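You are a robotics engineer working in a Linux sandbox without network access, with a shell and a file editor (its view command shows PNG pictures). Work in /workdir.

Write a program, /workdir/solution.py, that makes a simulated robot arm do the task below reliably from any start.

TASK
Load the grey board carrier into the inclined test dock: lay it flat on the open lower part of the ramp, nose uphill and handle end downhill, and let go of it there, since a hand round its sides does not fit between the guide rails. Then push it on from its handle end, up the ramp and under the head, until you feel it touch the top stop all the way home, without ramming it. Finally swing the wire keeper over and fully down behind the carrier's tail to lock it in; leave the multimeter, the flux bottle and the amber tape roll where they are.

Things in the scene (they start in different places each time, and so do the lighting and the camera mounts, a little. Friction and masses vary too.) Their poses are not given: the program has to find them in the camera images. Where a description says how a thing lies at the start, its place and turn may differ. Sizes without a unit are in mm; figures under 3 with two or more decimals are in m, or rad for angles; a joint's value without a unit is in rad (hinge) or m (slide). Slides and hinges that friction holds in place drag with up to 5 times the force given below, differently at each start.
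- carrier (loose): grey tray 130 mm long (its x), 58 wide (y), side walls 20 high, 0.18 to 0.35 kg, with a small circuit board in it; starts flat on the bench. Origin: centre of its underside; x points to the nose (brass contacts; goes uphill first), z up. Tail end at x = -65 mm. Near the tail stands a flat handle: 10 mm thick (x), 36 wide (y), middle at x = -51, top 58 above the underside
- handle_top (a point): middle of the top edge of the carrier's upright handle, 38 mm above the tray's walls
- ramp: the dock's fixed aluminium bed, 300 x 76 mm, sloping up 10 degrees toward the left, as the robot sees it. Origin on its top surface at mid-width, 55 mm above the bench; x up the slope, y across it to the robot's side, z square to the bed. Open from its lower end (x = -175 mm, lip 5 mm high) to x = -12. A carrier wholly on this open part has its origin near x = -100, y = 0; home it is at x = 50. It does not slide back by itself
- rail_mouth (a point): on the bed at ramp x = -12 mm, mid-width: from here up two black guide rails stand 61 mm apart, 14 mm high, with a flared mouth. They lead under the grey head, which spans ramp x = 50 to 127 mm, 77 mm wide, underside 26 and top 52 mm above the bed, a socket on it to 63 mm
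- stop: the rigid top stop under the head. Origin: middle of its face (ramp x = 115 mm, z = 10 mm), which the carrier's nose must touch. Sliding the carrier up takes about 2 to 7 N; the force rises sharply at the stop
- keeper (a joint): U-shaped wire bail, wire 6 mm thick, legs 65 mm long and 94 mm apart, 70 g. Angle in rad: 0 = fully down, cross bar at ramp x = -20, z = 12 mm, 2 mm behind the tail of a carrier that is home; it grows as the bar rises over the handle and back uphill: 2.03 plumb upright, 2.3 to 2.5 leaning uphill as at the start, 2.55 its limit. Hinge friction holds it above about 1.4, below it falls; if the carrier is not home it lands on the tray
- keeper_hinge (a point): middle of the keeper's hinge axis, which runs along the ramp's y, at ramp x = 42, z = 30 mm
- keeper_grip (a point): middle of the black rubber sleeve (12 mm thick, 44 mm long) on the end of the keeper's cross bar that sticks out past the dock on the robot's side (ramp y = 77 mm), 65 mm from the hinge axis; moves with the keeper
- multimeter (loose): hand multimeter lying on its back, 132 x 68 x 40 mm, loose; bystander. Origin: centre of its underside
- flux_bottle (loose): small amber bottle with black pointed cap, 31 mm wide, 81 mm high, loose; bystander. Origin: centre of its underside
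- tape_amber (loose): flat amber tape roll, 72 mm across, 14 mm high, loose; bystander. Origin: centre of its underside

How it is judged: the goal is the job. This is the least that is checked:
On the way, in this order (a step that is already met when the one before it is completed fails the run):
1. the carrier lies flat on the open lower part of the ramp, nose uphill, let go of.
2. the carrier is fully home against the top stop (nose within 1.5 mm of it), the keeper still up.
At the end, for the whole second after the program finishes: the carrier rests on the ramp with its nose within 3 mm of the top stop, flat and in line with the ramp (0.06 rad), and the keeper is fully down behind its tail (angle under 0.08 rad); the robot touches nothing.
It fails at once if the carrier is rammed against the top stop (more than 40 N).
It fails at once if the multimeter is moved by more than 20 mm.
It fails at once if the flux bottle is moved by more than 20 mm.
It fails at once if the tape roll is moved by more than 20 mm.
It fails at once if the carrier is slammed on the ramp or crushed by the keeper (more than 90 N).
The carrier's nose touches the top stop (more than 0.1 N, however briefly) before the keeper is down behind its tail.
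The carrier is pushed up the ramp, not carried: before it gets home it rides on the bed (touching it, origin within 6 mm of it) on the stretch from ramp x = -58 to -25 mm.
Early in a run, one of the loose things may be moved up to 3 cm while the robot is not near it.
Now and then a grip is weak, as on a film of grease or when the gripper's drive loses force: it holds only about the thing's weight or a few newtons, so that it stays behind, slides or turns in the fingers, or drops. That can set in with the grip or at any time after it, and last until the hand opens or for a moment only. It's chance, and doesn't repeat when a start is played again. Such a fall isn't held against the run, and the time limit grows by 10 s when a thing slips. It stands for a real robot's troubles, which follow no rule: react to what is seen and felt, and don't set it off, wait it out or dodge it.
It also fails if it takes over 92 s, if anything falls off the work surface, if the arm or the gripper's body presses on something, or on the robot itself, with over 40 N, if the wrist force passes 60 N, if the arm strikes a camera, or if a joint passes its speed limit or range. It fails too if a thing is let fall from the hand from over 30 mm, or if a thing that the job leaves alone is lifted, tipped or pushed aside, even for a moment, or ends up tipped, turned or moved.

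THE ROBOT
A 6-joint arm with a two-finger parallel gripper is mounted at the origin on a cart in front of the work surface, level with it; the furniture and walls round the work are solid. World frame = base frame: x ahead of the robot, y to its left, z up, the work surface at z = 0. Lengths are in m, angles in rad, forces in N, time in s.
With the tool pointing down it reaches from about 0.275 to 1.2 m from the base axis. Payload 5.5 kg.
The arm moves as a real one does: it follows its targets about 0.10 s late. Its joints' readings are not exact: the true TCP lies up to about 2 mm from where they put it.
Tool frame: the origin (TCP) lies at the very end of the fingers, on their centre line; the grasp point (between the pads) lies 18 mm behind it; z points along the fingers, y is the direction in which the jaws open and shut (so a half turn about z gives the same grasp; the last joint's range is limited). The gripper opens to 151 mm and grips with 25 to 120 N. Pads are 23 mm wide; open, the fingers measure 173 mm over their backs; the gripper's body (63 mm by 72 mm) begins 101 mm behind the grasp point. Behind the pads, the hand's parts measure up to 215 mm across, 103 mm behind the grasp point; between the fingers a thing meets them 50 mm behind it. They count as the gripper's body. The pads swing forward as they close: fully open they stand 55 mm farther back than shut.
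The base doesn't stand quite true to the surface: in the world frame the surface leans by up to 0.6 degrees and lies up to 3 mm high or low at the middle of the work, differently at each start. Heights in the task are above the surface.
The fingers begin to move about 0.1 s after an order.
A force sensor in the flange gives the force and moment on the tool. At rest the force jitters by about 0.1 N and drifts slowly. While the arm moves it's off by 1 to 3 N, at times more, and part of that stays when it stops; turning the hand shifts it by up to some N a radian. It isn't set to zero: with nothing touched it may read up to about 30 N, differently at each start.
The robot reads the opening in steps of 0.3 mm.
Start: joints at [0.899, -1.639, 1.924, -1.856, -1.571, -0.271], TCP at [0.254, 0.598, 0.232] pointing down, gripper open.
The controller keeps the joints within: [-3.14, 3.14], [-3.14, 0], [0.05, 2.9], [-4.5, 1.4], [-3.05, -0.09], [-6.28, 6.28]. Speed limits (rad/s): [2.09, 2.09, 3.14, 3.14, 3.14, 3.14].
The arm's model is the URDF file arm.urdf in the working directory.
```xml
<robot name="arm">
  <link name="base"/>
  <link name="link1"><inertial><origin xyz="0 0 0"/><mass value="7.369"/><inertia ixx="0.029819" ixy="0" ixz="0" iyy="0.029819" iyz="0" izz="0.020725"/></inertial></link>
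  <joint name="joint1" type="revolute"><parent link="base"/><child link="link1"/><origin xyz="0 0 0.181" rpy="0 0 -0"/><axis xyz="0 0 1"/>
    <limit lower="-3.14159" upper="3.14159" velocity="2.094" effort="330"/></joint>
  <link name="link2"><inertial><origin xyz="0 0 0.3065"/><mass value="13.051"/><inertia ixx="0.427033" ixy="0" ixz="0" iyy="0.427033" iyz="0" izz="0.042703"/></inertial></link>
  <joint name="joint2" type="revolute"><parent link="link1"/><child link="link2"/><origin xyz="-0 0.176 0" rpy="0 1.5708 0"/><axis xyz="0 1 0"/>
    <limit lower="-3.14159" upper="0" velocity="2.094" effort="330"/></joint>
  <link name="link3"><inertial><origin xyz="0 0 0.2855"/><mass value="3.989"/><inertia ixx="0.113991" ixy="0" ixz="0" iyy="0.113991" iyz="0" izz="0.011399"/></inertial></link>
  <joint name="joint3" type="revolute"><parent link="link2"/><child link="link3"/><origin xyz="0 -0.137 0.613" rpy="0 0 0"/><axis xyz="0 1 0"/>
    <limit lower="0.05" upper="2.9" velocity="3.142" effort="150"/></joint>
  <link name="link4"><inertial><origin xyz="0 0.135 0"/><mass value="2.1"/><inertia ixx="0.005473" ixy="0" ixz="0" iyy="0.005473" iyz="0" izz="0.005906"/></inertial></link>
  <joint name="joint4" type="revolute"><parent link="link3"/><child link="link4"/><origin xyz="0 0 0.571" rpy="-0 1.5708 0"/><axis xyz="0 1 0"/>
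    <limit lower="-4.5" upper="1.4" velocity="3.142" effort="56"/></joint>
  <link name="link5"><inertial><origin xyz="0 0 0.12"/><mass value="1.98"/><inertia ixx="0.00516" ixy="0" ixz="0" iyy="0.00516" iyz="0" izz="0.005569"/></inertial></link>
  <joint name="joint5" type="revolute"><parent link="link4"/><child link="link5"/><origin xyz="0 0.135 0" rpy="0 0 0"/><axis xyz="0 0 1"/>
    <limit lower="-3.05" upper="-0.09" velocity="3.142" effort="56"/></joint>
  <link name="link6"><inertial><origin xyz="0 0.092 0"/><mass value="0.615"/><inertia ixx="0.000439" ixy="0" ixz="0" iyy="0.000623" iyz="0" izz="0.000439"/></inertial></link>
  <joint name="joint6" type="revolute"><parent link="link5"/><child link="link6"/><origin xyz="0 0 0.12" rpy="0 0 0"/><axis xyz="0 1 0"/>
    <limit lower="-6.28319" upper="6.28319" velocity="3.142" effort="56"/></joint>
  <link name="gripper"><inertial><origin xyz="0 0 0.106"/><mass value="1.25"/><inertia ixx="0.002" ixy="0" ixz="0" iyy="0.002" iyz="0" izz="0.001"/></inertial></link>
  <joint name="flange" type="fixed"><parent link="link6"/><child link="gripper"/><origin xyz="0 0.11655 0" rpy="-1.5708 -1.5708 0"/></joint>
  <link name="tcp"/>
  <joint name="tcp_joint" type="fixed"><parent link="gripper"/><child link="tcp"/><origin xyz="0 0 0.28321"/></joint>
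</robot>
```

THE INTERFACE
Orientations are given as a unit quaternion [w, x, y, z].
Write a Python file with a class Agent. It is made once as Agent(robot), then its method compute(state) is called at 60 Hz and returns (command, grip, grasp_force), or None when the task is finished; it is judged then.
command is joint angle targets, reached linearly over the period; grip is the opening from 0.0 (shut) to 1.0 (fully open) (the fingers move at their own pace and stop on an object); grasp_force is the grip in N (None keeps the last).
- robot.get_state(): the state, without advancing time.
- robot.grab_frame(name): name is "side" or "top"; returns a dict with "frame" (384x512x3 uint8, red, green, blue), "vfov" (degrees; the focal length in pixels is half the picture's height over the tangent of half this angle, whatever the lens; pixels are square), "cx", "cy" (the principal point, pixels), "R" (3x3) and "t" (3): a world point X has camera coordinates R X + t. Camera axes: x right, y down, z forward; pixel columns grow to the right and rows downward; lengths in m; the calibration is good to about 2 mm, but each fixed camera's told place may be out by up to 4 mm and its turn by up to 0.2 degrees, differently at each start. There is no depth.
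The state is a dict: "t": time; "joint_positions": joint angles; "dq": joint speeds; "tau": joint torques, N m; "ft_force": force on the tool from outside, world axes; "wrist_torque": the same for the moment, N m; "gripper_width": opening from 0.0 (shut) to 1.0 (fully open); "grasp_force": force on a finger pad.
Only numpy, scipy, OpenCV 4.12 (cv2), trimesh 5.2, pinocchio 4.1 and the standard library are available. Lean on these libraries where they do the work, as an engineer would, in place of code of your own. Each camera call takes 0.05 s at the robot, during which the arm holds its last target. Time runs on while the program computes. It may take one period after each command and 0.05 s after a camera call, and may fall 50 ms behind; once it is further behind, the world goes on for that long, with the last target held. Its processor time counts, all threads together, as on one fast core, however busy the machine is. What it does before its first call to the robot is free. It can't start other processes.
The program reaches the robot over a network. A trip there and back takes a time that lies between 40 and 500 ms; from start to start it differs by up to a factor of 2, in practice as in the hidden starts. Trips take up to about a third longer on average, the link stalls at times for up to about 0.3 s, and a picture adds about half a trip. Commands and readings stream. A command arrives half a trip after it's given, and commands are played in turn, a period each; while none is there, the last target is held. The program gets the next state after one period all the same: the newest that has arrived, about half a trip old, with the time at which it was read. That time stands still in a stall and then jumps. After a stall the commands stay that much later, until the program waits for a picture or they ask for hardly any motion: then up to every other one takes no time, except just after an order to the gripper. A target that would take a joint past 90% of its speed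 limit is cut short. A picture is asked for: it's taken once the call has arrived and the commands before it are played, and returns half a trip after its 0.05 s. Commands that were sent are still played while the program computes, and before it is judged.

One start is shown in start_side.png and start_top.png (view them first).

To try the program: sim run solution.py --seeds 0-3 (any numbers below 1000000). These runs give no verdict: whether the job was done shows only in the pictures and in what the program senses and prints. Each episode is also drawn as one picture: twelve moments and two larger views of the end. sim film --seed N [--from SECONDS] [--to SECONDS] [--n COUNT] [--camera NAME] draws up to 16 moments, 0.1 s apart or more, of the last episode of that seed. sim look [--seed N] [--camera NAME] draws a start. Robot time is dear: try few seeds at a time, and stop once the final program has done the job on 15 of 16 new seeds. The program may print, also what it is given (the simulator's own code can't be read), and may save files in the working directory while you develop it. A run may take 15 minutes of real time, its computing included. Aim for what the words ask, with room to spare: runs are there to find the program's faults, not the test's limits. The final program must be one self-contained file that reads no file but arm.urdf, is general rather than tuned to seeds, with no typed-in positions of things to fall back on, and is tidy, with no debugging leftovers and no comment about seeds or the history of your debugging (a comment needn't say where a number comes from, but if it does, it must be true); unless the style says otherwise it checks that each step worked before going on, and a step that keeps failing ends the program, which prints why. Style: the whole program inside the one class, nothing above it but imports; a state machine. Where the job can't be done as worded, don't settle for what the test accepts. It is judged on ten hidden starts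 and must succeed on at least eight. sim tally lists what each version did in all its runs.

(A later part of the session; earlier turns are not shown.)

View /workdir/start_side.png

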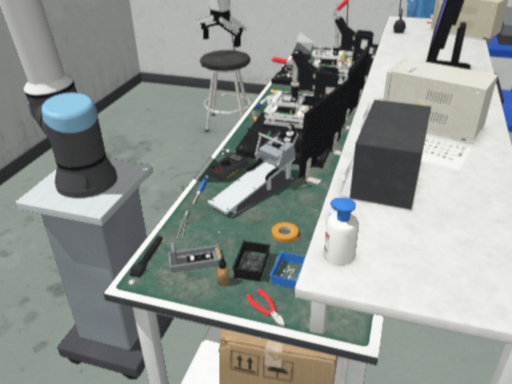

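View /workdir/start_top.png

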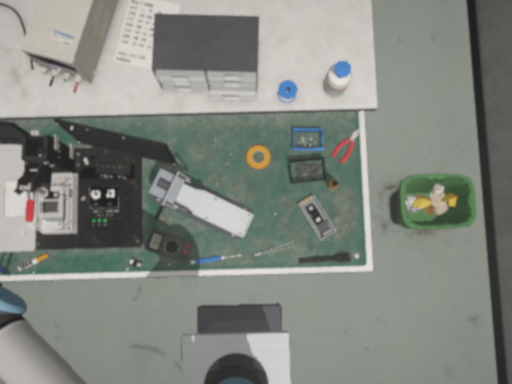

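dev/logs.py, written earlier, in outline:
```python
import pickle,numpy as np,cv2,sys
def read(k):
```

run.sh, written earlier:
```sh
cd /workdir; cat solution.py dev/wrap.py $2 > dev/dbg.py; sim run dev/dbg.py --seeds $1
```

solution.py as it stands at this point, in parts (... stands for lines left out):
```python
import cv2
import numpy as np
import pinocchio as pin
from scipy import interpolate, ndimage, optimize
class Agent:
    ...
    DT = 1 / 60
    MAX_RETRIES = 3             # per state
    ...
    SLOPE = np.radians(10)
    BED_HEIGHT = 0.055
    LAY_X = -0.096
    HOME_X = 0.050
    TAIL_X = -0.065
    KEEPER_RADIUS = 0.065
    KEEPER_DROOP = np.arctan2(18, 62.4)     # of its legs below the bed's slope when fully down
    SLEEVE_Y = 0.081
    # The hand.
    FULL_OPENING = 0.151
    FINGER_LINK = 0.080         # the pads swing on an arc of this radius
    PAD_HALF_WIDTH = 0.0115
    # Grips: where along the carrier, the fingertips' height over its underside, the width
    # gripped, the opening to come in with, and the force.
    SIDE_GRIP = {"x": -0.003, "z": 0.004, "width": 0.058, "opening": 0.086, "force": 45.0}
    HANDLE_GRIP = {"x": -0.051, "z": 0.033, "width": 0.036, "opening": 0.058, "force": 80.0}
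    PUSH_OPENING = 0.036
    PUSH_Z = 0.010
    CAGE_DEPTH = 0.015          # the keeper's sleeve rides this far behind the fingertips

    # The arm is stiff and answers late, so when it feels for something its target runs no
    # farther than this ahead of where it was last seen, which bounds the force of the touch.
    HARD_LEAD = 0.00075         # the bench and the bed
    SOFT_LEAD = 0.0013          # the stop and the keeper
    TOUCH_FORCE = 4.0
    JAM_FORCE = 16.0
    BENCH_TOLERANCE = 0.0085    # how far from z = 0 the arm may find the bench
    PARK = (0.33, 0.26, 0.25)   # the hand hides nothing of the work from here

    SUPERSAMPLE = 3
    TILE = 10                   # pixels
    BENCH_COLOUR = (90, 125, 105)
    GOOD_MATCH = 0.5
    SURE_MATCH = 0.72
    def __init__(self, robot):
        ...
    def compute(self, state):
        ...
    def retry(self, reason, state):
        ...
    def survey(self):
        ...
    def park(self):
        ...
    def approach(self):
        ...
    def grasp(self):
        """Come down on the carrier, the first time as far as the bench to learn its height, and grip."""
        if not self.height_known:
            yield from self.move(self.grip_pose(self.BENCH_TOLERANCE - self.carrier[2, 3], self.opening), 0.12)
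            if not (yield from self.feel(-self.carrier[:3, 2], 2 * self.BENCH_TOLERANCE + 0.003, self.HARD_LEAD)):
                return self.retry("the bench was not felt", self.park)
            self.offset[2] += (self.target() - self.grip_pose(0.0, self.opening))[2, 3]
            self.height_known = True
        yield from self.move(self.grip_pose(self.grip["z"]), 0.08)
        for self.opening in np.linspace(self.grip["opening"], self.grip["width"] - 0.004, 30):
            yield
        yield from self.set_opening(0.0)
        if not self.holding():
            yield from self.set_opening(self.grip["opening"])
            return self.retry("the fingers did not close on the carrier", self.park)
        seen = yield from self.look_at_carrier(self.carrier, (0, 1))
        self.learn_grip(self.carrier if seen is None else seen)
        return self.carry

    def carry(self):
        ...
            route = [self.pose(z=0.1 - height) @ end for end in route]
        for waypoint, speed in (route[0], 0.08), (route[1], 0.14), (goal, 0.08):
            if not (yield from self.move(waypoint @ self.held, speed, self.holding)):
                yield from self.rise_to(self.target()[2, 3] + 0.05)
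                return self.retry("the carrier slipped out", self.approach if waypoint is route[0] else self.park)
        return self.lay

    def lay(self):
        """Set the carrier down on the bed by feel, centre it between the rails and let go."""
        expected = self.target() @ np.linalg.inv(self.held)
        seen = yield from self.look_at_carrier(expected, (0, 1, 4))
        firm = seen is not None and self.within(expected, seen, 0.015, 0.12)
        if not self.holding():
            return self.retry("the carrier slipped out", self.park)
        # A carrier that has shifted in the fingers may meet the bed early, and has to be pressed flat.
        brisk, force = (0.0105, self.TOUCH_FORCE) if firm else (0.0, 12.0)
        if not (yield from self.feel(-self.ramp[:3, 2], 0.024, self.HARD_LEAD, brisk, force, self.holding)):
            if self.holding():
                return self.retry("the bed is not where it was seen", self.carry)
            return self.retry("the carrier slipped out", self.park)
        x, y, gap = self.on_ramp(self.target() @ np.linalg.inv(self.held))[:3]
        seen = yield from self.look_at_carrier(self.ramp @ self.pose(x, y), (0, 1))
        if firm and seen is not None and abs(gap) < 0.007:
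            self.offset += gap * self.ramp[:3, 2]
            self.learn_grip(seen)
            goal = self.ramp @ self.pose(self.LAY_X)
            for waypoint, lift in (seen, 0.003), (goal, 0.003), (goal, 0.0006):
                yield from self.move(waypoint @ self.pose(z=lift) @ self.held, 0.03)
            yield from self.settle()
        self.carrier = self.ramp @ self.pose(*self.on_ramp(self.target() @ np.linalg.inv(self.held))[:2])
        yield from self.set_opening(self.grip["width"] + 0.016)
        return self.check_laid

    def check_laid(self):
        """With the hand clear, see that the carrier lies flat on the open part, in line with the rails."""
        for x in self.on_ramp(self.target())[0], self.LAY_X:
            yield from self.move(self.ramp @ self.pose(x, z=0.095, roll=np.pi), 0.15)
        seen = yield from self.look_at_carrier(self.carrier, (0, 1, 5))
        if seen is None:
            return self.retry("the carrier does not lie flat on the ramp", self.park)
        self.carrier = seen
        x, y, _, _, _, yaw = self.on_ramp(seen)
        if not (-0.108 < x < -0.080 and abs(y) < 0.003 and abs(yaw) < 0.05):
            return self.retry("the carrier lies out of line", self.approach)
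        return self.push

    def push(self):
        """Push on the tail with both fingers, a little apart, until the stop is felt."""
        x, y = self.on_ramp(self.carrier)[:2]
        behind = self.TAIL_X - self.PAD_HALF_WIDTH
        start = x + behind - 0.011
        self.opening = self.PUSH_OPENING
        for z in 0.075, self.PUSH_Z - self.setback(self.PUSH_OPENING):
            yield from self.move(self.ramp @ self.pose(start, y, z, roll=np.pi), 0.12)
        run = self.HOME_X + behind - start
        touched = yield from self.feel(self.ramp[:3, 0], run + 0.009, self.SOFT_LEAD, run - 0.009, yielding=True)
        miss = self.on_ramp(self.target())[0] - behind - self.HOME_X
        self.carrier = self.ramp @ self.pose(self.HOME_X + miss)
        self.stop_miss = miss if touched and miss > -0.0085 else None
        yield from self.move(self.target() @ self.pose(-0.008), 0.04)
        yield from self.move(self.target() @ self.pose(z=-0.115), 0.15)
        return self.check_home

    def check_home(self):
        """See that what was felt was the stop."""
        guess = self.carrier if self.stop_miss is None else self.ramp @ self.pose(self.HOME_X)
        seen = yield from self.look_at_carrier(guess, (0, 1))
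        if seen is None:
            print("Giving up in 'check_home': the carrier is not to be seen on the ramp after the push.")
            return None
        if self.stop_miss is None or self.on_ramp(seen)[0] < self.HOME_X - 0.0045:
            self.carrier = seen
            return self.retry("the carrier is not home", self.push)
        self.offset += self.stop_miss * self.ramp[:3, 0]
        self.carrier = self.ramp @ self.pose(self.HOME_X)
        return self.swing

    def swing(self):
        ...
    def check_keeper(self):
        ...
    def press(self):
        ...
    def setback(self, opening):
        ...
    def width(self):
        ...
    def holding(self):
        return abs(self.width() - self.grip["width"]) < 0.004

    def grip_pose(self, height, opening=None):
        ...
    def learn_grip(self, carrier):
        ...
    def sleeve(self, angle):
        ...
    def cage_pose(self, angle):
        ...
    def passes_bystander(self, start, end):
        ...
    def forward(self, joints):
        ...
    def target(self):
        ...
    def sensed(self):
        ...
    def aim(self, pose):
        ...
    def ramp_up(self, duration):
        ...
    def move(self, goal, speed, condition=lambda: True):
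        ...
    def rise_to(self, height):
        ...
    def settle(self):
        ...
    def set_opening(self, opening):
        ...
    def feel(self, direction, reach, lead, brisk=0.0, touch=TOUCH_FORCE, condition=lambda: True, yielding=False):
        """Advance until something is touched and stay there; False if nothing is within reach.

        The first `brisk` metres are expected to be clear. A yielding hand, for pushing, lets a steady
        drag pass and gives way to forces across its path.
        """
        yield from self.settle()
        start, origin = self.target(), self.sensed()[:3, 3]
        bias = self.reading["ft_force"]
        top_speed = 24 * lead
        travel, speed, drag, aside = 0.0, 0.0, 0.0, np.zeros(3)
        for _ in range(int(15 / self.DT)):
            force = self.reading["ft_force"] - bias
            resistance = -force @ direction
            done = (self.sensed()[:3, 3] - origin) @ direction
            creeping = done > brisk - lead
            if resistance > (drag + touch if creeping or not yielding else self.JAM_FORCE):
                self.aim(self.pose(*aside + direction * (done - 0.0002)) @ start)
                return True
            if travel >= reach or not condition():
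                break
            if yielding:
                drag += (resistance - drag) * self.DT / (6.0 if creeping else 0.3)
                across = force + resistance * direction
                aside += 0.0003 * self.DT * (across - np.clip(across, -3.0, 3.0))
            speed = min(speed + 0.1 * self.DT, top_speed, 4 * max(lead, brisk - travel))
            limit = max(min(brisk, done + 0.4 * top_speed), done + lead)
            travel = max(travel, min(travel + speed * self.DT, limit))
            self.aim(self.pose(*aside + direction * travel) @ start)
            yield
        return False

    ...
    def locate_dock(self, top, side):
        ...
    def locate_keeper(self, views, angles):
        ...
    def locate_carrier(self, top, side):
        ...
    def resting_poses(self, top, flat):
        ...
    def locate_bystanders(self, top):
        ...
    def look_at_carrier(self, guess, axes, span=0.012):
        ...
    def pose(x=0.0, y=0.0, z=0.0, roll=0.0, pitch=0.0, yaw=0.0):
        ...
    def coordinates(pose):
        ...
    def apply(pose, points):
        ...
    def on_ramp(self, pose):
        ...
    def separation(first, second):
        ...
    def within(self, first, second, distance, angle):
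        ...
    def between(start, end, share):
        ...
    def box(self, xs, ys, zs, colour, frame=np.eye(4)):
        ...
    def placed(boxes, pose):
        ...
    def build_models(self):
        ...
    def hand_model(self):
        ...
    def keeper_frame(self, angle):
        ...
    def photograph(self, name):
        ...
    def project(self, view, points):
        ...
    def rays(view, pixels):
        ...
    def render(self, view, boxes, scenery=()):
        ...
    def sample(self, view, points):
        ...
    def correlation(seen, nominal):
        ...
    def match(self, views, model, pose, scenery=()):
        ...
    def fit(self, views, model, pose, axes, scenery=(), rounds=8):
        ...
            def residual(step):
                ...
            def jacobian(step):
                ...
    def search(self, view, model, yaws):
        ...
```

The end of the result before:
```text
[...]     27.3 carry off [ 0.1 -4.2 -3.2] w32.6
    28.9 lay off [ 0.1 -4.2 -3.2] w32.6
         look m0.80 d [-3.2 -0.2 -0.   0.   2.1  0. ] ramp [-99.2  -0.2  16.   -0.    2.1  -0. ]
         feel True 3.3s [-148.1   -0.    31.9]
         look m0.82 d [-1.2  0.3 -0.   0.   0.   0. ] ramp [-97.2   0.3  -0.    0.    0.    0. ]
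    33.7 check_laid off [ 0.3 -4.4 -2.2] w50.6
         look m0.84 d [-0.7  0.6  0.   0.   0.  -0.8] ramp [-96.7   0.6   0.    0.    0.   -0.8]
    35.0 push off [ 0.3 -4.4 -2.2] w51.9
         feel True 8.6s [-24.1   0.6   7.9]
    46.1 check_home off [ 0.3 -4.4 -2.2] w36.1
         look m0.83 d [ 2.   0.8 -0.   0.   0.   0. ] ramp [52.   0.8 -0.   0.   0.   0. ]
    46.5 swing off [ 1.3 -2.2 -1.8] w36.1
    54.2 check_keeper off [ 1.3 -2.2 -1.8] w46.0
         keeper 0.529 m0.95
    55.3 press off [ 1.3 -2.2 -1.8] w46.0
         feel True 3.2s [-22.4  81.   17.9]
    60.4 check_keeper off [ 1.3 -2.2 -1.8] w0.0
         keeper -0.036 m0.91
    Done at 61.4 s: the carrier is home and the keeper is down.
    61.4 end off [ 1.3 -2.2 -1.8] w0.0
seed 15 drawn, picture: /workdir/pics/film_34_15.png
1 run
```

```bash
cd /workdir; python - <<'E'
s=open('solution.py').read()
def rep(a,b):
    global s
    assert s.count(a)==1,(s.count(a),a); s=s.replace(a,b)
def block(a,b,new):
    global s
    i=s.index(a); j=s.index(b,i); s=s[:i]+new+s[j:]
rep('"force": 80.0','"force": 70.0')
rep('abs(self.width() - self.grip["width"]) < 0.004','-0.007 < self.width() - self.grip["width"] < 0.004')
block("    def lay(self)","    def check_laid",'''    def lay(self):
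        """Set the carrier down on the bed by feel, centre it between the rails and let go."""
        touched = yield from self.feel(-self.ramp[:3, 2], 0.025, self.HARD_LEAD, touch=7.0, condition=self.holding)
        if not self.holding():
            return self.retry("the carrier slipped out", self.park)
        if not touched:
            return self.retry("the bed was not felt", self.carry)
        x, y, gap = self.on_ramp(self.target() @ np.linalg.inv(self.held))[:3]
        if abs(gap) < 0.005:    # a larger gap means that the carrier has shifted in the fingers
            self.offset += gap * self.ramp[:3, 2]
        self.carrier = self.ramp @ self.pose(x, y)
        seen = yield from self.look_at_carrier(self.carrier, (0, 1))
        if seen is not None:
            self.learn_grip(seen)
            self.carrier = self.ramp @ self.pose(self.LAY_X)
            for waypoint, lift in (seen, 0.003), (self.carrier, 0.003), (self.carrier, 0.0005):
                yield from self.move(waypoint @ self.pose(z=lift) @ self.held, 0.03)
            yield from self.settle()
        yield from self.set_opening(self.grip["width"] + 0.016)
        return self.check_laid

''')
rep("done + lead)\n","done + lead + max(resistance, 0.0) / self.ARM_STIFFNESS)\n")
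rep("    TOUCH_FORCE","    ARM_STIFFNESS = 30000.0     # N/m; the lead grows by what the arm gives under load\n    TOUCH_FORCE") if s.count("    TOUCH_FORCE")==1 else None
open('solution.py','w').write(s)
E
cd dev; python - <<'E'
from logs import *
import os
for k in 'decb 3ff0 f359 cff2 435b 5740 5be2 0a2c b4c0 7498 9912'.split():
    S,_=read(k); o=[k]
    w=[s for s in S if s[1]=='swing']; i0=[i for i,s in enumerate(w) if s[5]<.03][0]; F=np.array([s[2]['ft_force'] for s in w[i0:]]); o+=['swing dF %.1f pad %.1f'%(np.linalg.norm(F-F[0],axis=1).max(),max(s[2]['grasp_force'] for s in w))]
    w=[s for s in S if s[1]=='push']; R=w[0][6]; F=np.array([s[2]['ft_force'] for s in w])@R[:3,:3]; P=np.array([(np.linalg.inv(R)@s[4])[:3,3] for s in w]); i0=np.argmax(P[:,2]<.0085)+12; F-=F[i0]; m=(P[:,0]>-.15)&(P[:,0]<-.04)&(P[:,2]<.01)
    o+=['push drag',F[m].min(0),F[m].max(0),'stop %.1f'%F[i0:,0].min()]
    w=[s for s in S if s[1]=='press']; F=np.array([s[2]['ft_force'] for s in w])@R[:3,2]; o+=['press %.1f'%(F.max()-np.median(F))]
    w=[s for s in S if s[1]=='lay']; F=np.array([s[2]['ft_force'] for s in w])@R[:3,2]; o+=['lay %.1f'%(F.max()-np.median(F))]
    print(*o)
E
```

```text
decb swing dF 8.3 pad 0.5 push drag [-2.4 -1.5 -1. ] [-0.2  0.4  0.9] stop -11.6 press 16.9 lay 6.4
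3ff0 swing dF 3.0 pad 0.6 push drag [-2.2 -0.9 -0.1] [-0.7  0.7  1.6] stop -11.5 press 16.0 lay 4.0
f359 swing dF 4.4 pad 1.2 push drag [-3.  -0.7  0.6] [-1.2  0.8  2.7] stop -12.1 press 15.3 lay 4.4
cff2 swing dF 3.6 pad 0.7 push drag [-2.2 -0.9  0.2] [-0.9  0.5  1.6] stop -11.3 press 17.9 lay 4.2
435b swing dF 4.6 pad 0.9 push drag [-2.  -1.  -2.1] [-0.3  0.5 -0.6] stop -11.0 press 14.4 lay 6.7
5740 swing dF 4.3 pad 1.1 push drag [-2.2 -0.6  0.2] [-0.9  0.8  1.7] stop -11.4 press 15.2 lay 4.0
5be2 swing dF 2.6 pad 0.6 push drag [-2.2 -0.8 -2.2] [-0.5  0.6 -0.4] stop -10.9 press 17.2 lay 4.6
0a2c swing dF 6.9 pad 0.5 push drag [-2.2 -1.  -0.5] [-0.5  0.8  1.4] stop -11.0 press 17.8 lay 4.1
b4c0 swing dF 6.4 pad 0.8 push drag [-2.1 -0.6 -2.1] [-0.4  0.7 -0.3] stop -12.1 press 15.9 lay 3.8
7498 swing dF 2.9 pad 0.4 push drag [-3.2 -2.  -0.3] [-1.6  0.7  1.4] stop -12.9 press 18.2 lay 6.0
9912 swing dF 3.0 pad 1.0 push drag [-2.9 -1.1  0.6] [-1.3  0.8  2.2] stop -13.2 press 16.6 lay 4.4
```

```bash
cd /workdir; python - <<'E'
s=open('solution.py').read()
def rep(a,b):
    global s
    assert s.count(a)==1,(s.count(a),a); s=s.replace(a,b)
rep('''        touched = yield from self.feel(self.ramp[:3, 0], run + 0.009, self.SOFT_LEAD, run - 0.009, yielding=True)''','''        touched = yield from self.feel(self.ramp[:3, 0], run + 0.009, self.SOFT_LEAD, run - 0.009,
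                                       touch=6.0, yielding=True)''')
rep('''            print("Giving up in 'check_home': the carrier is not to be seen on the ramp after the push.")
            return None
''','''            return self.retry("the carrier is not to be seen on the ramp", self.check_home)
''')
rep('''        for self.opening in np.linspace(self.grip["opening"], self.grip["width"] - 0.004, 30):
            yield
''','''        for opening in np.linspace(self.grip["opening"], self.grip["width"] - 0.004, 30):
            self.opening = opening
            yield
''')
open('solution.py','w').write(s)
E
cat > dev/skew.py <<'E'

_C=Agent
class Agent(_C):
    def look_at_carrier(s,g,*a):
        r=yield from _C.look_at_carrier(s,g,*a)
        return r@s.pose(y=-.004) if s.state.__name__ in('lay','check_laid') and r is not None else r
E
sh dev/run.sh 16 dev/skew.py; cat solution.py
```

```text
seed 16: ran (54.03 s, 2.13 s of it while the program computed)
  peaks (forces smoothed over 0.04 s; joint_speed as a share of its limit): {'wrist_N': 25.41, 'joint_speed': 0.69}
  printed:
    log 54b5
    0.0 survey off [0. 0. 0.] w151.1
         keeper 2.337 m0.79
         carrier True [92.8 78.4] [ 493.8 -243.1    0.7    0.    -0.    25.6] [-305.5   13.6   -2.7   -8.2    5.2  -57.7]
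    0.0 approach off [0. 0. 0.] w151.1
         look m0.85 d [-13.8 -13.    0.    0.   -0.    0.1] ramp [-323.6   18.1    0.4   -8.2    5.2  -57.5]
         look m0.76 d [ 0.3 -0.5  0.   0.  -0.   0.1] ramp [-323.9   17.6    0.5   -8.2    5.3  -57.4]
    6.6 grasp off [0. 0. 0.] w86.0
         feel True 3.1s [-327.    20.6   -9.5]
         look m0.79 d [ 0.9 -2.9  0.   0.   0.   0. ] ramp [-325.6   15.8    0.8   -8.2    5.2  -57.5]
    12.2 carry off [-1.2  2.5  2.2] w56.5
    14.8 lay off [-1.2  2.5  2.2] w56.5
         feel True 7.2s [-99.9   0.2  -1.9]
         look m0.81 d [-0.6  2.4  0.   0.  -0.   0. ] ramp [-96.6   2.4   0.    0.   -0.    0. ]
    23.3 check_laid off [-2.9  1.9  1.7] w73.5
         look m0.85 d [-0.1  5.2  0.   0.   0.  -0.2] ramp [-96.1   5.2   0.    0.    0.   -0.2]
    24.4 push off [-2.9  1.9  1.7] w74.0
         feel True 9.1s [-24.1   1.2   7.9]
    36.0 check_home off [-2.9  1.9  1.7] w36.1
         look m0.91 d [-0.   1.4 -0.   0.  -0.   0. ] ramp [50.   1.4 -0.   0.  -0.   0. ]
    36.4 swing off [-2.6  4.2  2.1] w36.1
    44.6 check_keeper off [-2.6  4.2  2.1] w46.0
         keeper 0.521 m0.96
    46.0 press off [-2.6  4.2  2.1] w46.0
         feel True 3.4s [-22.4  81.   17.8]
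    51.1 check_keeper off [-2.6  4.2  2.1] w0.0
         keeper -0.012 m0.90
    Done at 52.2 s: the carrier is home and the keeper is down.
    52.2 end off [-2.6  4.2  2.1] w0.0
seed 16 drawn, picture: /workdir/pics/film_35_16.png
1 run
import cv2
import numpy as np
import pinocchio as pin
from scipy import interpolate, ndimage, optimize


class Agent:
    """Lays the carrier on the dock's ramp, pushes it home and swings the keeper down behind it.

    A state machine: each state is a generator method that yields once a control period and
    returns the next state. Poses are 4x4 matrices in the world as the top camera sees it. The
    side camera is registered to that on the dock, and the arm's offset from it is learnt from
    touches and from pictures of the gripped carrier.
    """

    DT = 1 / 60
    MAX_RETRIES = 3             # per state

    # The dock and the carrier, in their own frames.
    SLOPE = np.radians(10)
    BED_HEIGHT = 0.055
    LAY_X = -0.096
    HOME_X = 0.050
    TAIL_X = -0.065
    KEEPER_RADIUS = 0.065
    KEEPER_DROOP = np.arctan2(18, 62.4)     # of its legs below the bed's slope when fully down
    SLEEVE_Y = 0.081

    # The hand.
    FULL_OPENING = 0.151
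    FINGER_LINK = 0.080         # the pads swing on an arc of this radius
    PAD_HALF_WIDTH = 0.0115
    # Grips: where along the carrier, the fingertips' height over its underside, the width
    # gripped, the opening to come in with, and the force.
    SIDE_GRIP = {"x": -0.003, "z": 0.004, "width": 0.058, "opening": 0.086, "force": 45.0}
    HANDLE_GRIP = {"x": -0.051, "z": 0.033, "width": 0.036, "opening": 0.058, "force": 70.0}
    PUSH_OPENING = 0.036
    PUSH_Z = 0.010
    CAGE_DEPTH = 0.015          # the keeper's sleeve rides this far behind the fingertips

    # The arm is stiff and answers late, so when it feels for something its target runs no
    # farther than this ahead of where it was last seen, which bounds the force of the touch.
    HARD_LEAD = 0.00075         # the bench and the bed
    SOFT_LEAD = 0.0013          # the stop and the keeper
    ARM_STIFFNESS = 30000.0     # N/m; the lead grows by what the arm gives under load
    TOUCH_FORCE = 4.0
    JAM_FORCE = 16.0
    BENCH_TOLERANCE = 0.0085    # how far from z = 0 the arm may find the bench
    PARK = (0.33, 0.26, 0.25)   # the hand hides nothing of the work from here

    SUPERSAMPLE = 3
    TILE = 10                   # pixels
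    BENCH_COLOUR = (90, 125, 105)
    GOOD_MATCH = 0.5
    SURE_MATCH = 0.72

    def __init__(self, robot):
        self.robot = robot
        self.arm = pin.buildModelFromUrdf("arm.urdf")
        self.arm_data = self.arm.createData()
        self.tcp_frame = self.arm.getFrameId("tcp")
        self.build_models()
        self.registration = {"top": np.eye(4), "side": np.eye(4)}
        self.offset = np.zeros(3)                       # arm's coordinates minus the camera's
        self.offset_covariance = np.eye(2) * 0.004 ** 2
        self.height_known = False
        self.grip = self.SIDE_GRIP
        self.ramp = self.carrier = self.held = None
        self.keeper_angle = 2.4
        self.keeper_pressed = False
        self.stop_miss = None                           # where the stop was felt, from where it was expected
        self.bystander_points = None
        self.reading = self.joints = None
        self.opening = self.FULL_OPENING
        self.state = self.survey
        self.activity = self.state()
        self.retries = {}

    def compute(self, state):
        self.reading = state
        if self.joints is None:
            self.joints = np.array(state["joint_positions"], float)
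        while self.state is not None:
            try:
                next(self.activity)
                return self.joints.copy(), self.opening / self.FULL_OPENING, self.grip["force"]
            except StopIteration as finished:
                self.state = finished.value
                self.activity = self.state and self.state()
        return None

    def retry(self, reason, state):
        """The state to go on with after a failed step; None if that step keeps failing."""
        step = self.state.__name__
        self.retries[step] = self.retries.get(step, 0) + 1
        if self.retries[step] > self.MAX_RETRIES:
            print(f"Giving up in '{step}': {reason}.")
            return None
        print(f"{self.reading['t']:.1f} s, '{step}': {reason}; going to '{state.__name__}'.")
        return state

    # ------------------------------------------------------------------ states

    def survey(self):
        """Find the dock and the carrier with both cameras."""
        yield from self.settle()
        top, side = self.photograph("top"), self.photograph("side")
        if self.ramp is None and not self.locate_dock(top, side):
            return self.retry("the dock is not to be seen", self.survey)
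        if not self.locate_carrier(top, side):
            return self.retry("the carrier is not to be seen lying upright", self.survey)
        self.locate_bystanders(top)
        return self.approach

    def park(self):
        """Take the hand up and out of the cameras' way."""
        yield from self.rise_to(0.2)
        yield from self.move(self.pose(*self.PARK, roll=np.pi, yaw=self.coordinates(self.target())[5]), 0.33)
        return self.survey

    def approach(self):
        """Hover over the carrier, following it if it no longer lies where it was seen.

        It is first taken by its sides. Once it has slipped it may lie tilted or close beside
        the ramp, where only its handle is sure to stand clear.
        """
        self.grip = self.HANDLE_GRIP if self.height_known else self.SIDE_GRIP
        hover = self.grip_pose(0.105)
        if np.linalg.norm((hover - self.target())[:2, 3]) > 0.1:
            yield from self.move(self.pose(z=0.2 - hover[2, 3]) @ hover, 0.33)
        self.opening = self.grip["opening"]
        for _ in range(3):
            yield from self.move(self.grip_pose(0.105), 0.2)
            seen = yield from self.look_at_carrier(self.carrier, (0, 1, 5), 0.039)
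            if seen is None:
                break
            if self.within(self.carrier, seen, 0.003, 0.05):
                return self.grasp
            self.carrier = seen
        return self.retry("the carrier is not where it was seen", self.park)

    def grasp(self):
        """Come down on the carrier, the first time as far as the bench to learn its height, and grip."""
        if not self.height_known:
            yield from self.move(self.grip_pose(self.BENCH_TOLERANCE - self.carrier[2, 3], self.opening), 0.12)
            if not (yield from self.feel(-self.carrier[:3, 2], 2 * self.BENCH_TOLERANCE + 0.003, self.HARD_LEAD)):
                return self.retry("the bench was not felt", self.park)
            self.offset[2] += (self.target() - self.grip_pose(0.0, self.opening))[2, 3]
            self.height_known = True
        yield from self.move(self.grip_pose(self.grip["z"]), 0.08)
        for opening in np.linspace(self.grip["opening"], self.grip["width"] - 0.004, 30):
            self.opening = opening
            yield
        yield from self.set_opening(0.0)
        if not self.holding():
            yield from self.set_opening(self.grip["opening"])
            return self.retry("the fingers did not close on the carrier", self.park)
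        seen = yield from self.look_at_carrier(self.carrier, (0, 1))
        self.learn_grip(self.carrier if seen is None else seen)
        return self.carry

    def carry(self):
        """Lift the carrier no higher than needed and bring it over the open part of the ramp."""
        goal = self.ramp @ self.pose(self.LAY_X, z=0.016)
        height = max(goal[2, 3], self.carrier[2, 3] + 0.01)
        route = [self.pose(z=height - end[2, 3]) @ end for end in (self.carrier, goal)]
        if self.passes_bystander(*route):
            route = [self.pose(z=0.1 - height) @ end for end in route]
        for waypoint, speed in (route[0], 0.08), (route[1], 0.14), (goal, 0.08):
            if not (yield from self.move(waypoint @ self.held, speed, self.holding)):
                yield from self.rise_to(self.target()[2, 3] + 0.05)
                return self.retry("the carrier slipped out", self.approach if waypoint is route[0] else self.park)
        return self.lay

    def lay(self):
        """Set the carrier down on the bed by feel, centre it between the rails and let go."""
        touched = yield from self.feel(-self.ramp[:3, 2], 0.025, self.HARD_LEAD, touch=7.0, condition=self.holding)
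        if not self.holding():
            return self.retry("the carrier slipped out", self.park)
        if not touched:
            return self.retry("the bed was not felt", self.carry)
        x, y, gap = self.on_ramp(self.target() @ np.linalg.inv(self.held))[:3]
        if abs(gap) < 0.005:    # a larger gap means that the carrier has shifted in the fingers
            self.offset += gap * self.ramp[:3, 2]
        self.carrier = self.ramp @ self.pose(x, y)
        seen = yield from self.look_at_carrier(self.carrier, (0, 1))
        if seen is not None:
            self.learn_grip(seen)
            self.carrier = self.ramp @ self.pose(self.LAY_X)
            for waypoint, lift in (seen, 0.003), (self.carrier, 0.003), (self.carrier, 0.0005):
                yield from self.move(waypoint @ self.pose(z=lift) @ self.held, 0.03)
            yield from self.settle()
        yield from self.set_opening(self.grip["width"] + 0.016)
        return self.check_laid

    def check_laid(self):
        """With the hand clear, see that the carrier lies flat on the open part, in line with the rails."""
        for x in self.on_ramp(self.target())[0], self.LAY_X:
            yield from self.move(self.ramp @ self.pose(x, z=0.095, roll=np.pi), 0.15)
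        seen = yield from self.look_at_carrier(self.carrier, (0, 1, 5))
        if seen is None:
            return self.retry("the carrier does not lie flat on the ramp", self.park)
        self.carrier = seen
        x, y, _, _, _, yaw = self.on_ramp(seen)
        if not (-0.108 < x < -0.080 and abs(y) < 0.003 and abs(yaw) < 0.05):
            return self.retry("the carrier lies out of line", self.approach)
        return self.push

    def push(self):
        """Push on the tail with both fingers, a little apart, until the stop is felt."""
        x, y = self.on_ramp(self.carrier)[:2]
        behind = self.TAIL_X - self.PAD_HALF_WIDTH
        start = x + behind - 0.011
        self.opening = self.PUSH_OPENING
        for z in 0.075, self.PUSH_Z - self.setback(self.PUSH_OPENING):
            yield from self.move(self.ramp @ self.pose(start, y, z, roll=np.pi), 0.12)
        run = self.HOME_X + behind - start
        touched = yield from self.feel(self.ramp[:3, 0], run + 0.009, self.SOFT_LEAD, run - 0.009,
                                       touch=6.0, yielding=True)
        miss = self.on_ramp(self.target())[0] - behind - self.HOME_X
        self.carrier = self.ramp @ self.pose(self.HOME_X + miss)
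        self.stop_miss = miss if touched and miss > -0.0085 else None
        yield from self.move(self.target() @ self.pose(-0.008), 0.04)
        yield from self.move(self.target() @ self.pose(z=-0.115), 0.15)
        return self.check_home

    def check_home(self):
        """See that what was felt was the stop."""
        guess = self.carrier if self.stop_miss is None else self.ramp @ self.pose(self.HOME_X)
        seen = yield from self.look_at_carrier(guess, (0, 1))
        if seen is None:
            return self.retry("the carrier is not to be seen on the ramp", self.check_home)
        if self.stop_miss is None or self.on_ramp(seen)[0] < self.HOME_X - 0.0045:
            self.carrier = seen
            return self.retry("the carrier is not home", self.push)
        self.offset += self.stop_miss * self.ramp[:3, 0]
        self.carrier = self.ramp @ self.pose(self.HOME_X)
        return self.swing

    def swing(self):
        """Cage the keeper's sleeve loosely between the fingers and lead it over and down.

        A squeezed sleeve would make the stiff arm fight the hinge; a caged one finds its own path.
        """
        start = self.keeper_angle
        self.opening = 0.036
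        yield from self.move(self.cage_pose(start) @ self.pose(z=-0.045), 0.15)
        yield from self.move(self.cage_pose(start), 0.06)
        yield from self.settle()
        bias = self.reading["ft_force"]
        end = self.KEEPER_DROOP
        for share in self.ramp_up(1.0 + 1.5 * (start - end)):
            angle = start + share * (end - start)
            self.aim(self.cage_pose(angle))
            self.opening = np.interp(angle, [end, 0.75], [0.036, 0.022])
            yield
            if np.linalg.norm(self.reading["ft_force"] - bias) > self.JAM_FORCE:
                self.aim(self.sensed())
                break
        yield from self.set_opening(0.046)
        yield from self.move(self.target() @ self.pose(z=-0.05), 0.08)
        return self.check_keeper

    def check_keeper(self):
        """See where the keeper has come to rest."""
        yield from self.move(self.ramp @ self.pose(0.0, 0.12, 0.15, roll=np.pi, yaw=-np.pi / 2), 0.15)
        yield from self.settle()
        if not self.locate_keeper([self.photograph("side")], np.arange(0, 2.56, 0.1)):
            return self.retry("the keeper is not to be seen", self.check_keeper)
< truncated lines 304-531 >
... bed] + [flat @ self.pose(z=edge / 2, pitch=sign * tilt) for sign in (-1, 1)]
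        for pose in poses[1:]:
            pose[:2, 3] = flat[:2, 3] + (eye[:2] - flat[:2, 3]) * pose[2, 3] / eye[2]
        return poses

    def locate_bystanders(self, top):
        """Mark amber spots other than the carrier's brass: the tall flux bottle is one of them."""
        amber = cv2.inRange(cv2.cvtColor(top["image"], cv2.COLOR_RGB2HSV), (10, 100, 50), (26, 255, 255))
        rows, columns = np.nonzero(cv2.morphologyEx(amber, cv2.MORPH_OPEN, np.ones((3, 3), np.uint8)))
        eye, rays = self.rays(top, np.column_stack([columns, rows]))
        points = eye + rays * (0.04 - eye[2]) / rays[:, 2:]
        local = self.apply(np.linalg.inv(self.carrier), points)
        self.bystander_points = points[(np.abs(local[:, :2]) > (0.078, 0.038)).any(1)]

    def look_at_carrier(self, guess, axes, span=0.012):
        """The carrier's pose within a span of a guess, from the side camera; None if it is not there."""
        yield from self.settle()
        view = self.photograph("side")
        scenery = self.placed(self.dock_model, self.ramp) + self.hand_model()
        points, _, nominal, inside = self.render(view, self.placed(self.carrier_model, guess), scenery)
        if inside.sum() < 30:
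            return None
        ticks = np.arange(-span, span + 0.001, 0.003)
        shift = max(((x, y) for x in ticks for y in ticks), key=lambda shift: self.correlation(
            self.sample(view, points[inside] + guess[:3, :2] @ shift), nominal[inside]))
        seen = self.fit([view], self.carrier_model, guess @ self.pose(*shift), axes, scenery)
        return seen if self.match([view], self.carrier_model, seen, scenery) > self.GOOD_MATCH else None

    # ------------------------------------------------------------------ geometry

    @staticmethod
    def pose(x=0.0, y=0.0, z=0.0, roll=0.0, pitch=0.0, yaw=0.0):
        matrix = np.eye(4)
        matrix[:3, :3] = pin.rpy.rpyToMatrix(roll, pitch, yaw)
        matrix[:3, 3] = x, y, z
        return matrix

    @staticmethod
    def coordinates(pose):
        """x, y, z, roll, pitch and yaw of a pose."""
        return np.r_[pose[:3, 3], pin.rpy.matrixToRpy(pose[:3, :3])]

    @staticmethod
    def apply(pose, points):
        return points @ pose[:3, :3].T + pose[:3, 3]

    def on_ramp(self, pose):
        return self.coordinates(np.linalg.inv(self.ramp) @ pose)

    @staticmethod
    def separation(first, second):
        """The distance and the angle between two poses."""
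        return (np.linalg.norm(second[:3, 3] - first[:3, 3]),
                np.linalg.norm(pin.log3(first[:3, :3].T @ second[:3, :3])))

    def within(self, first, second, distance, angle):
        return np.all(np.less(self.separation(first, second), (distance, angle)))

    @staticmethod
    def between(start, end, share):
        pose = start + share * (end - start)
        pose[:3, :3] = start[:3, :3] @ pin.exp3(share * pin.log3(start[:3, :3].T @ end[:3, :3]))
        return pose

    # ------------------------------------------------------------------ models

    def box(self, xs, ys, zs, colour, frame=np.eye(4)):
        """A coloured box, given by its extents in mm, as (pose, half size, colour)."""
        low, high = np.array([xs, ys, zs]).T / 1000
        return frame @ self.pose(*(low + high) / 2), np.abs(high - low) / 2, colour

    @staticmethod
    def placed(boxes, pose):
        return [(pose @ local, half, colour) for local, half, colour in boxes]

    def build_models(self):
        """Box models of the carrier, the dock and the keeper, as the cameras see them."""
        box = self.box
        grey, black, white, brass = (150, 150, 155), (40, 40, 40), (225, 225, 220), (200, 170, 110)
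        steel, slate = (190, 190, 190), (95, 95, 100)
        self.carrier_model = [
            box((-60, 60), (-24, 24), (0, 6), grey),
            box((-65, 65), (-29, -24), (0, 20), grey),
            box((-65, 65), (24, 29), (0, 20), grey),
            box((-65, -60), (-24, 24), (0, 20), grey),
            box((60, 65), (-24, 24), (0, 18), grey),
            box((-56, -46), (-18, 18), (6, 58), grey),
            box((-56.1, -45.9), (-11, 11), (37, 49), black),
            box((-20, 44), (-14, 14), (6, 10), black),
            box((-14, -2), (-7, 7), (10, 13), white),
            box((27, 39), (-7, 7), (10, 13), white),
            box((53, 65.1), (-20, 20), (14, 19), brass)]
        level = np.linalg.inv(self.pose(z=self.BED_HEIGHT, pitch=-self.SLOPE))
        self.dock_model = [box(xs, (-38, 38), (-6, 0), white)
                           for xs in ((-175, -12), (-12, 30), (30, 125))]
        self.dock_model += [
            box((-179, -175), (-38, 38), (-6, 5), white),
            box((50, 127), (-38.5, 38.5), (26, 52), grey),
            box((82, 116), (-11, 11), (52, 63), slate),
            box((-100, 90), (-31, 31), (-38, -6), slate),
            box((-161, 112), (-49, 49), (0, 3), slate, level)]
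        self.keeper_model = [box((-68, -62), (-50, 55), (-3, 3), steel),
                             box((-70.5, -59.5), (55, 99), (-5.5, 5.5), black)]
        for side in (-1, 1):
            flare = self.pose(0.015, side * 0.0305, yaw=-side * 0.27)
            self.dock_model += [
                box((15, 115), (side * 30.5, side * 35), (0, 14), black),
                box((-28, 0), (0, side * 4.5), (0, 14), black, flare),
                box((34, 51), (side * 38, side * 44), (0, 38), steel),
                box((50, 127), (side * 35.5, side * 38.5), (0, 26), grey)]
            self.keeper_model.append(box((-62, 0), (side * 44, side * 50), (-3, 3), steel))

    def hand_model(self):
        """Rough boxes round the hand as it stands, to tell what it hides."""
        half, tip = 500 * self.width(), -1000 * self.setback(self.width())
        dark = (40, 40, 40)
        boxes = [self.box((-33, 33), (-45, 45), (-283, -105), dark)]
        for side in (-1, 1):
            boxes += [self.box((-12, 12), (side * half, side * (half + 12)), (tip - 45, tip), dark),
                      self.box((-31, 31), (side * half, side * (half + 28)), (-130, tip - 28), dark)]
        return self.placed(boxes, self.sensed())

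    def keeper_frame(self, angle):
        """The keeper in the ramp's frame: origin on the hinge, the cross bar along -x."""
        return self.pose(x=0.042, z=0.030, pitch=angle - self.KEEPER_DROOP)

    # ------------------------------------------------------------------ vision

    def photograph(self, name):
        shot = self.robot.grab_frame(name)
        focal = shot["frame"].shape[0] / 2 / np.tan(np.radians(shot["vfov"]) / 2)
        extrinsic = np.eye(4)
        extrinsic[:3, :3], extrinsic[:3, 3] = shot["R"], shot["t"]
        smooth = cv2.resize(shot["frame"].astype(np.float32), None, fx=3, fy=3, interpolation=cv2.INTER_CUBIC)
        return {"image": shot["frame"], "smooth": smooth, "focal": focal, "centre": np.array([shot["cx"], shot["cy"]]),
                "extrinsic": extrinsic @ self.registration[name]}

    def project(self, view, points):
        local = self.apply(view["extrinsic"], points)
        return local[..., :2] / local[..., 2:] * view["focal"] + view["centre"]

    @staticmethod
    def rays(view, pixels):
        """The camera's position and the directions in which it sees the pixels."""
        camera = np.linalg.inv(view["extrinsic"])
        plane = (pixels - view["centre"]) / view["focal"]
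        return camera[:3, 3], plane @ camera[:3, :2].T + camera[:3, 2]

    def render(self, view, boxes, scenery=()):
        """Ray-cast a patch round the boxes, with the scenery behind and in front of them.

        Returns, for the pixels on and next to the boxes that no scenery hides: the world point
        each shows, the share each face or tile has in it, its nominal colour, and whether it is on a box.
        """
        fine = self.SUPERSAMPLE
        everything = [*boxes, *scenery]
        signs = np.array(list(np.ndindex(2, 2, 2))) * 2 - 1
        corners = np.array([self.project(view, self.apply(pose, signs * half))
                            for pose, half, _ in everything])
        origin = np.floor(corners[:len(boxes)].min((0, 1))) - 6
        width, height = (corners[:len(boxes)].max((0, 1)) + 7 - origin).astype(int)
        rows, columns = np.indices((height * fine, width * fine))
        eye, rays = self.rays(view, origin + (np.dstack([columns, rows]) + 0.5) / fine - 0.5)

        colours = np.kron([colour for _, _, colour in everything], [[0.6], [0.6], [1.0]])
        colours = np.vstack([colours, self.BENCH_COLOUR]).astype(np.float32)
        face = np.full(rows.shape, len(colours) - 1)
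        depth = np.full(face.shape, np.inf)
        for index, (pose, half, _) in enumerate(everything):
            low = ((corners[index].min(0) - origin) * fine).astype(int).clip(0)
            high = ((corners[index].max(0) - origin + 2) * fine).astype(int).clip(0)
            window = np.s_[low[1]:high[1], low[0]:high[0]]
            direction = np.moveaxis(rays[window] @ pose[:3, :3], -1, 0).copy()
            middle = ((pose[:3, 3] - eye) @ pose[:3, :3])[:, None, None] / direction
            reach = half[:, None, None] / np.abs(direction)
            enter = (middle - reach).max(0)
            hit = (enter < (middle + reach).min(0)) & (enter < depth[window])
            depth[window][hit] = enter[hit]
            face[window][hit] = 3 * index + (middle - reach)[:, hit].argmax(0)
            if index == len(boxes) - 1:
                own_depth = depth.copy()

        coarse = np.s_[fine // 2::fine, fine // 2::fine]
        gap, nearest = ndimage.distance_transform_edt(np.isinf(own_depth[coarse]), return_indices=True)
        distance = own_depth[coarse][tuple(nearest)]
        in_front = (depth[coarse] < distance - 0.012) | ((gap == 0) & (depth[coarse] < distance))
        used = (gap < 3) & ~ndimage.binary_dilation(in_front, iterations=2)

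        # Whatever is round the boxes is cut into tiles, so that shadows on it do not mislead.
        tile = 1 + rows // (self.TILE * fine) * width + columns // (self.TILE * fine)
        regions, region = np.unique(face + len(colours) * tile * (face >= 3 * len(boxes)), return_inverse=True)
        cell = (rows // fine * width + columns // fine) * len(regions) + region
        share = np.bincount(cell.ravel(), minlength=height * width * len(regions)).astype(np.float32)
        share = cv2.GaussianBlur(share.reshape(height, width, -1) / fine ** 2, (7, 7), 0.95)[used]
        points = eye + rays[coarse][used] * distance[used, None]
        return points, share[:, share.sum(0) > 0.3], share @ colours[regions % len(colours)], gap[used] == 0

    def sample(self, view, points):
        """The colours that the picture shows at a list of world points."""
        pixels = self.project(view, points).astype(np.float32)
        return cv2.remap(view["smooth"], pixels[None] * 3 + 1, None, cv2.INTER_LINEAR,
                         borderMode=cv2.BORDER_REPLICATE)[0]

    @staticmethod
    def correlation(seen, nominal):
        return cv2.matchTemplate(seen[None], nominal[None], cv2.TM_CCOEFF_NORMED).item()

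    def match(self, views, model, pose, scenery=()):
        """Correlation between the pictures and the model's nominal look; that of the worst view."""
        scores = []
        for view in views:
            points, _, nominal, inside = self.render(view, self.placed(model, pose), scenery)
            if inside.sum() < 30:
                return 0.0
            scores.append(self.correlation(self.sample(view, points[inside]), nominal[inside]))
        return min(scores)

    def fit(self, views, model, pose, axes, scenery=(), rounds=8):
        """Refine the pose along the given axes of its own until the model explains the pictures.

        Each face's colour is solved for along with the pose, so the lighting does not matter.
        """
        basis = np.eye(6)[list(axes)] * [0.001, 0.001, 0.001, 0.02, 0.015, 0.015]
        for _ in range(rounds):
            patches = []
            for view in views:
                points, share, nominal, _ = self.render(view, self.placed(model, pose), scenery)
                seen = self.sample(view, points) - nominal
                weight = np.ones(len(points), np.float32)
                for _ in range(3):
                    weighted = share.T * weight
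                    solve = np.linalg.inv(weighted @ share + 0.02 * np.eye(len(weighted), dtype=np.float32)) @ weighted
                    weight = (1 + ((seen - share @ (solve @ seen)) ** 2).mean(1) / 36) ** -0.5
                patches.append((view, self.apply(np.linalg.inv(pose), points), share, nominal, solve))

            def residual(step):
                moved = pose @ self.pose(*step @ basis)
                parts = []
                for view, points, share, nominal, solve in patches:
                    seen = self.sample(view, self.apply(moved, points)) - nominal
                    parts.append((seen - share @ (solve @ seen)).ravel())
                return np.concatenate(parts, dtype=float)

            def jacobian(step):
                return np.stack([residual(step + nudge) - residual(step - nudge)
                                 for nudge in np.eye(len(step)) / 2], -1)

            step = optimize.least_squares(residual, np.zeros(len(basis)), jacobian, loss="soft_l1",
                                          f_scale=6, x_scale=4.0, max_nfev=6, ftol=1e-3).x
            pose = pose @ self.pose(*step @ basis)
            if np.abs(step).max() < 0.15:
                break
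        return pose

    def search(self, view, model, yaws):
        """Rough poses on the bench of a model in the top view, one for each yaw, the best first."""
        cell, half = 0.005, 90
        eye, _ = self.rays(view, view["centre"])
        nadir = self.pose(*eye[:2])
        points, _, nominal, _ = self.render(view, self.placed(model, nadir))
        offsets = points[:, :2] - eye[:2]
        low, high = np.percentile(offsets, [2, 98], axis=0)
        grid = np.dstack(np.meshgrid(*[np.arange(a, b, cell) for a, b in zip(low, high)]))
        template = interpolate.griddata(offsets, nominal, grid, "nearest").astype(np.uint8)
        ticks = np.arange(-half, half) * cell
        plane = np.dstack([*np.meshgrid(ticks, ticks), np.full((2 * half, 2 * half), np.median(points[:, 2]))])
        found = []
        for yaw in yaws:
            turned = nadir @ self.pose(yaw=yaw)
            pixels = self.project(view, self.apply(turned, plane)).astype(np.float32)
            scores = cv2.matchTemplate(cv2.remap(view["image"], pixels, None, cv2.INTER_LINEAR),
                                       template, cv2.TM_CCOEFF_NORMED)
            _, score, _, corner = cv2.minMaxLoc(scores)
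            found.append((score, turned @ self.pose(*ticks[list(corner)] - low)))
        return [pose for _, pose in sorted(found, key=lambda item: -item[0])]
```

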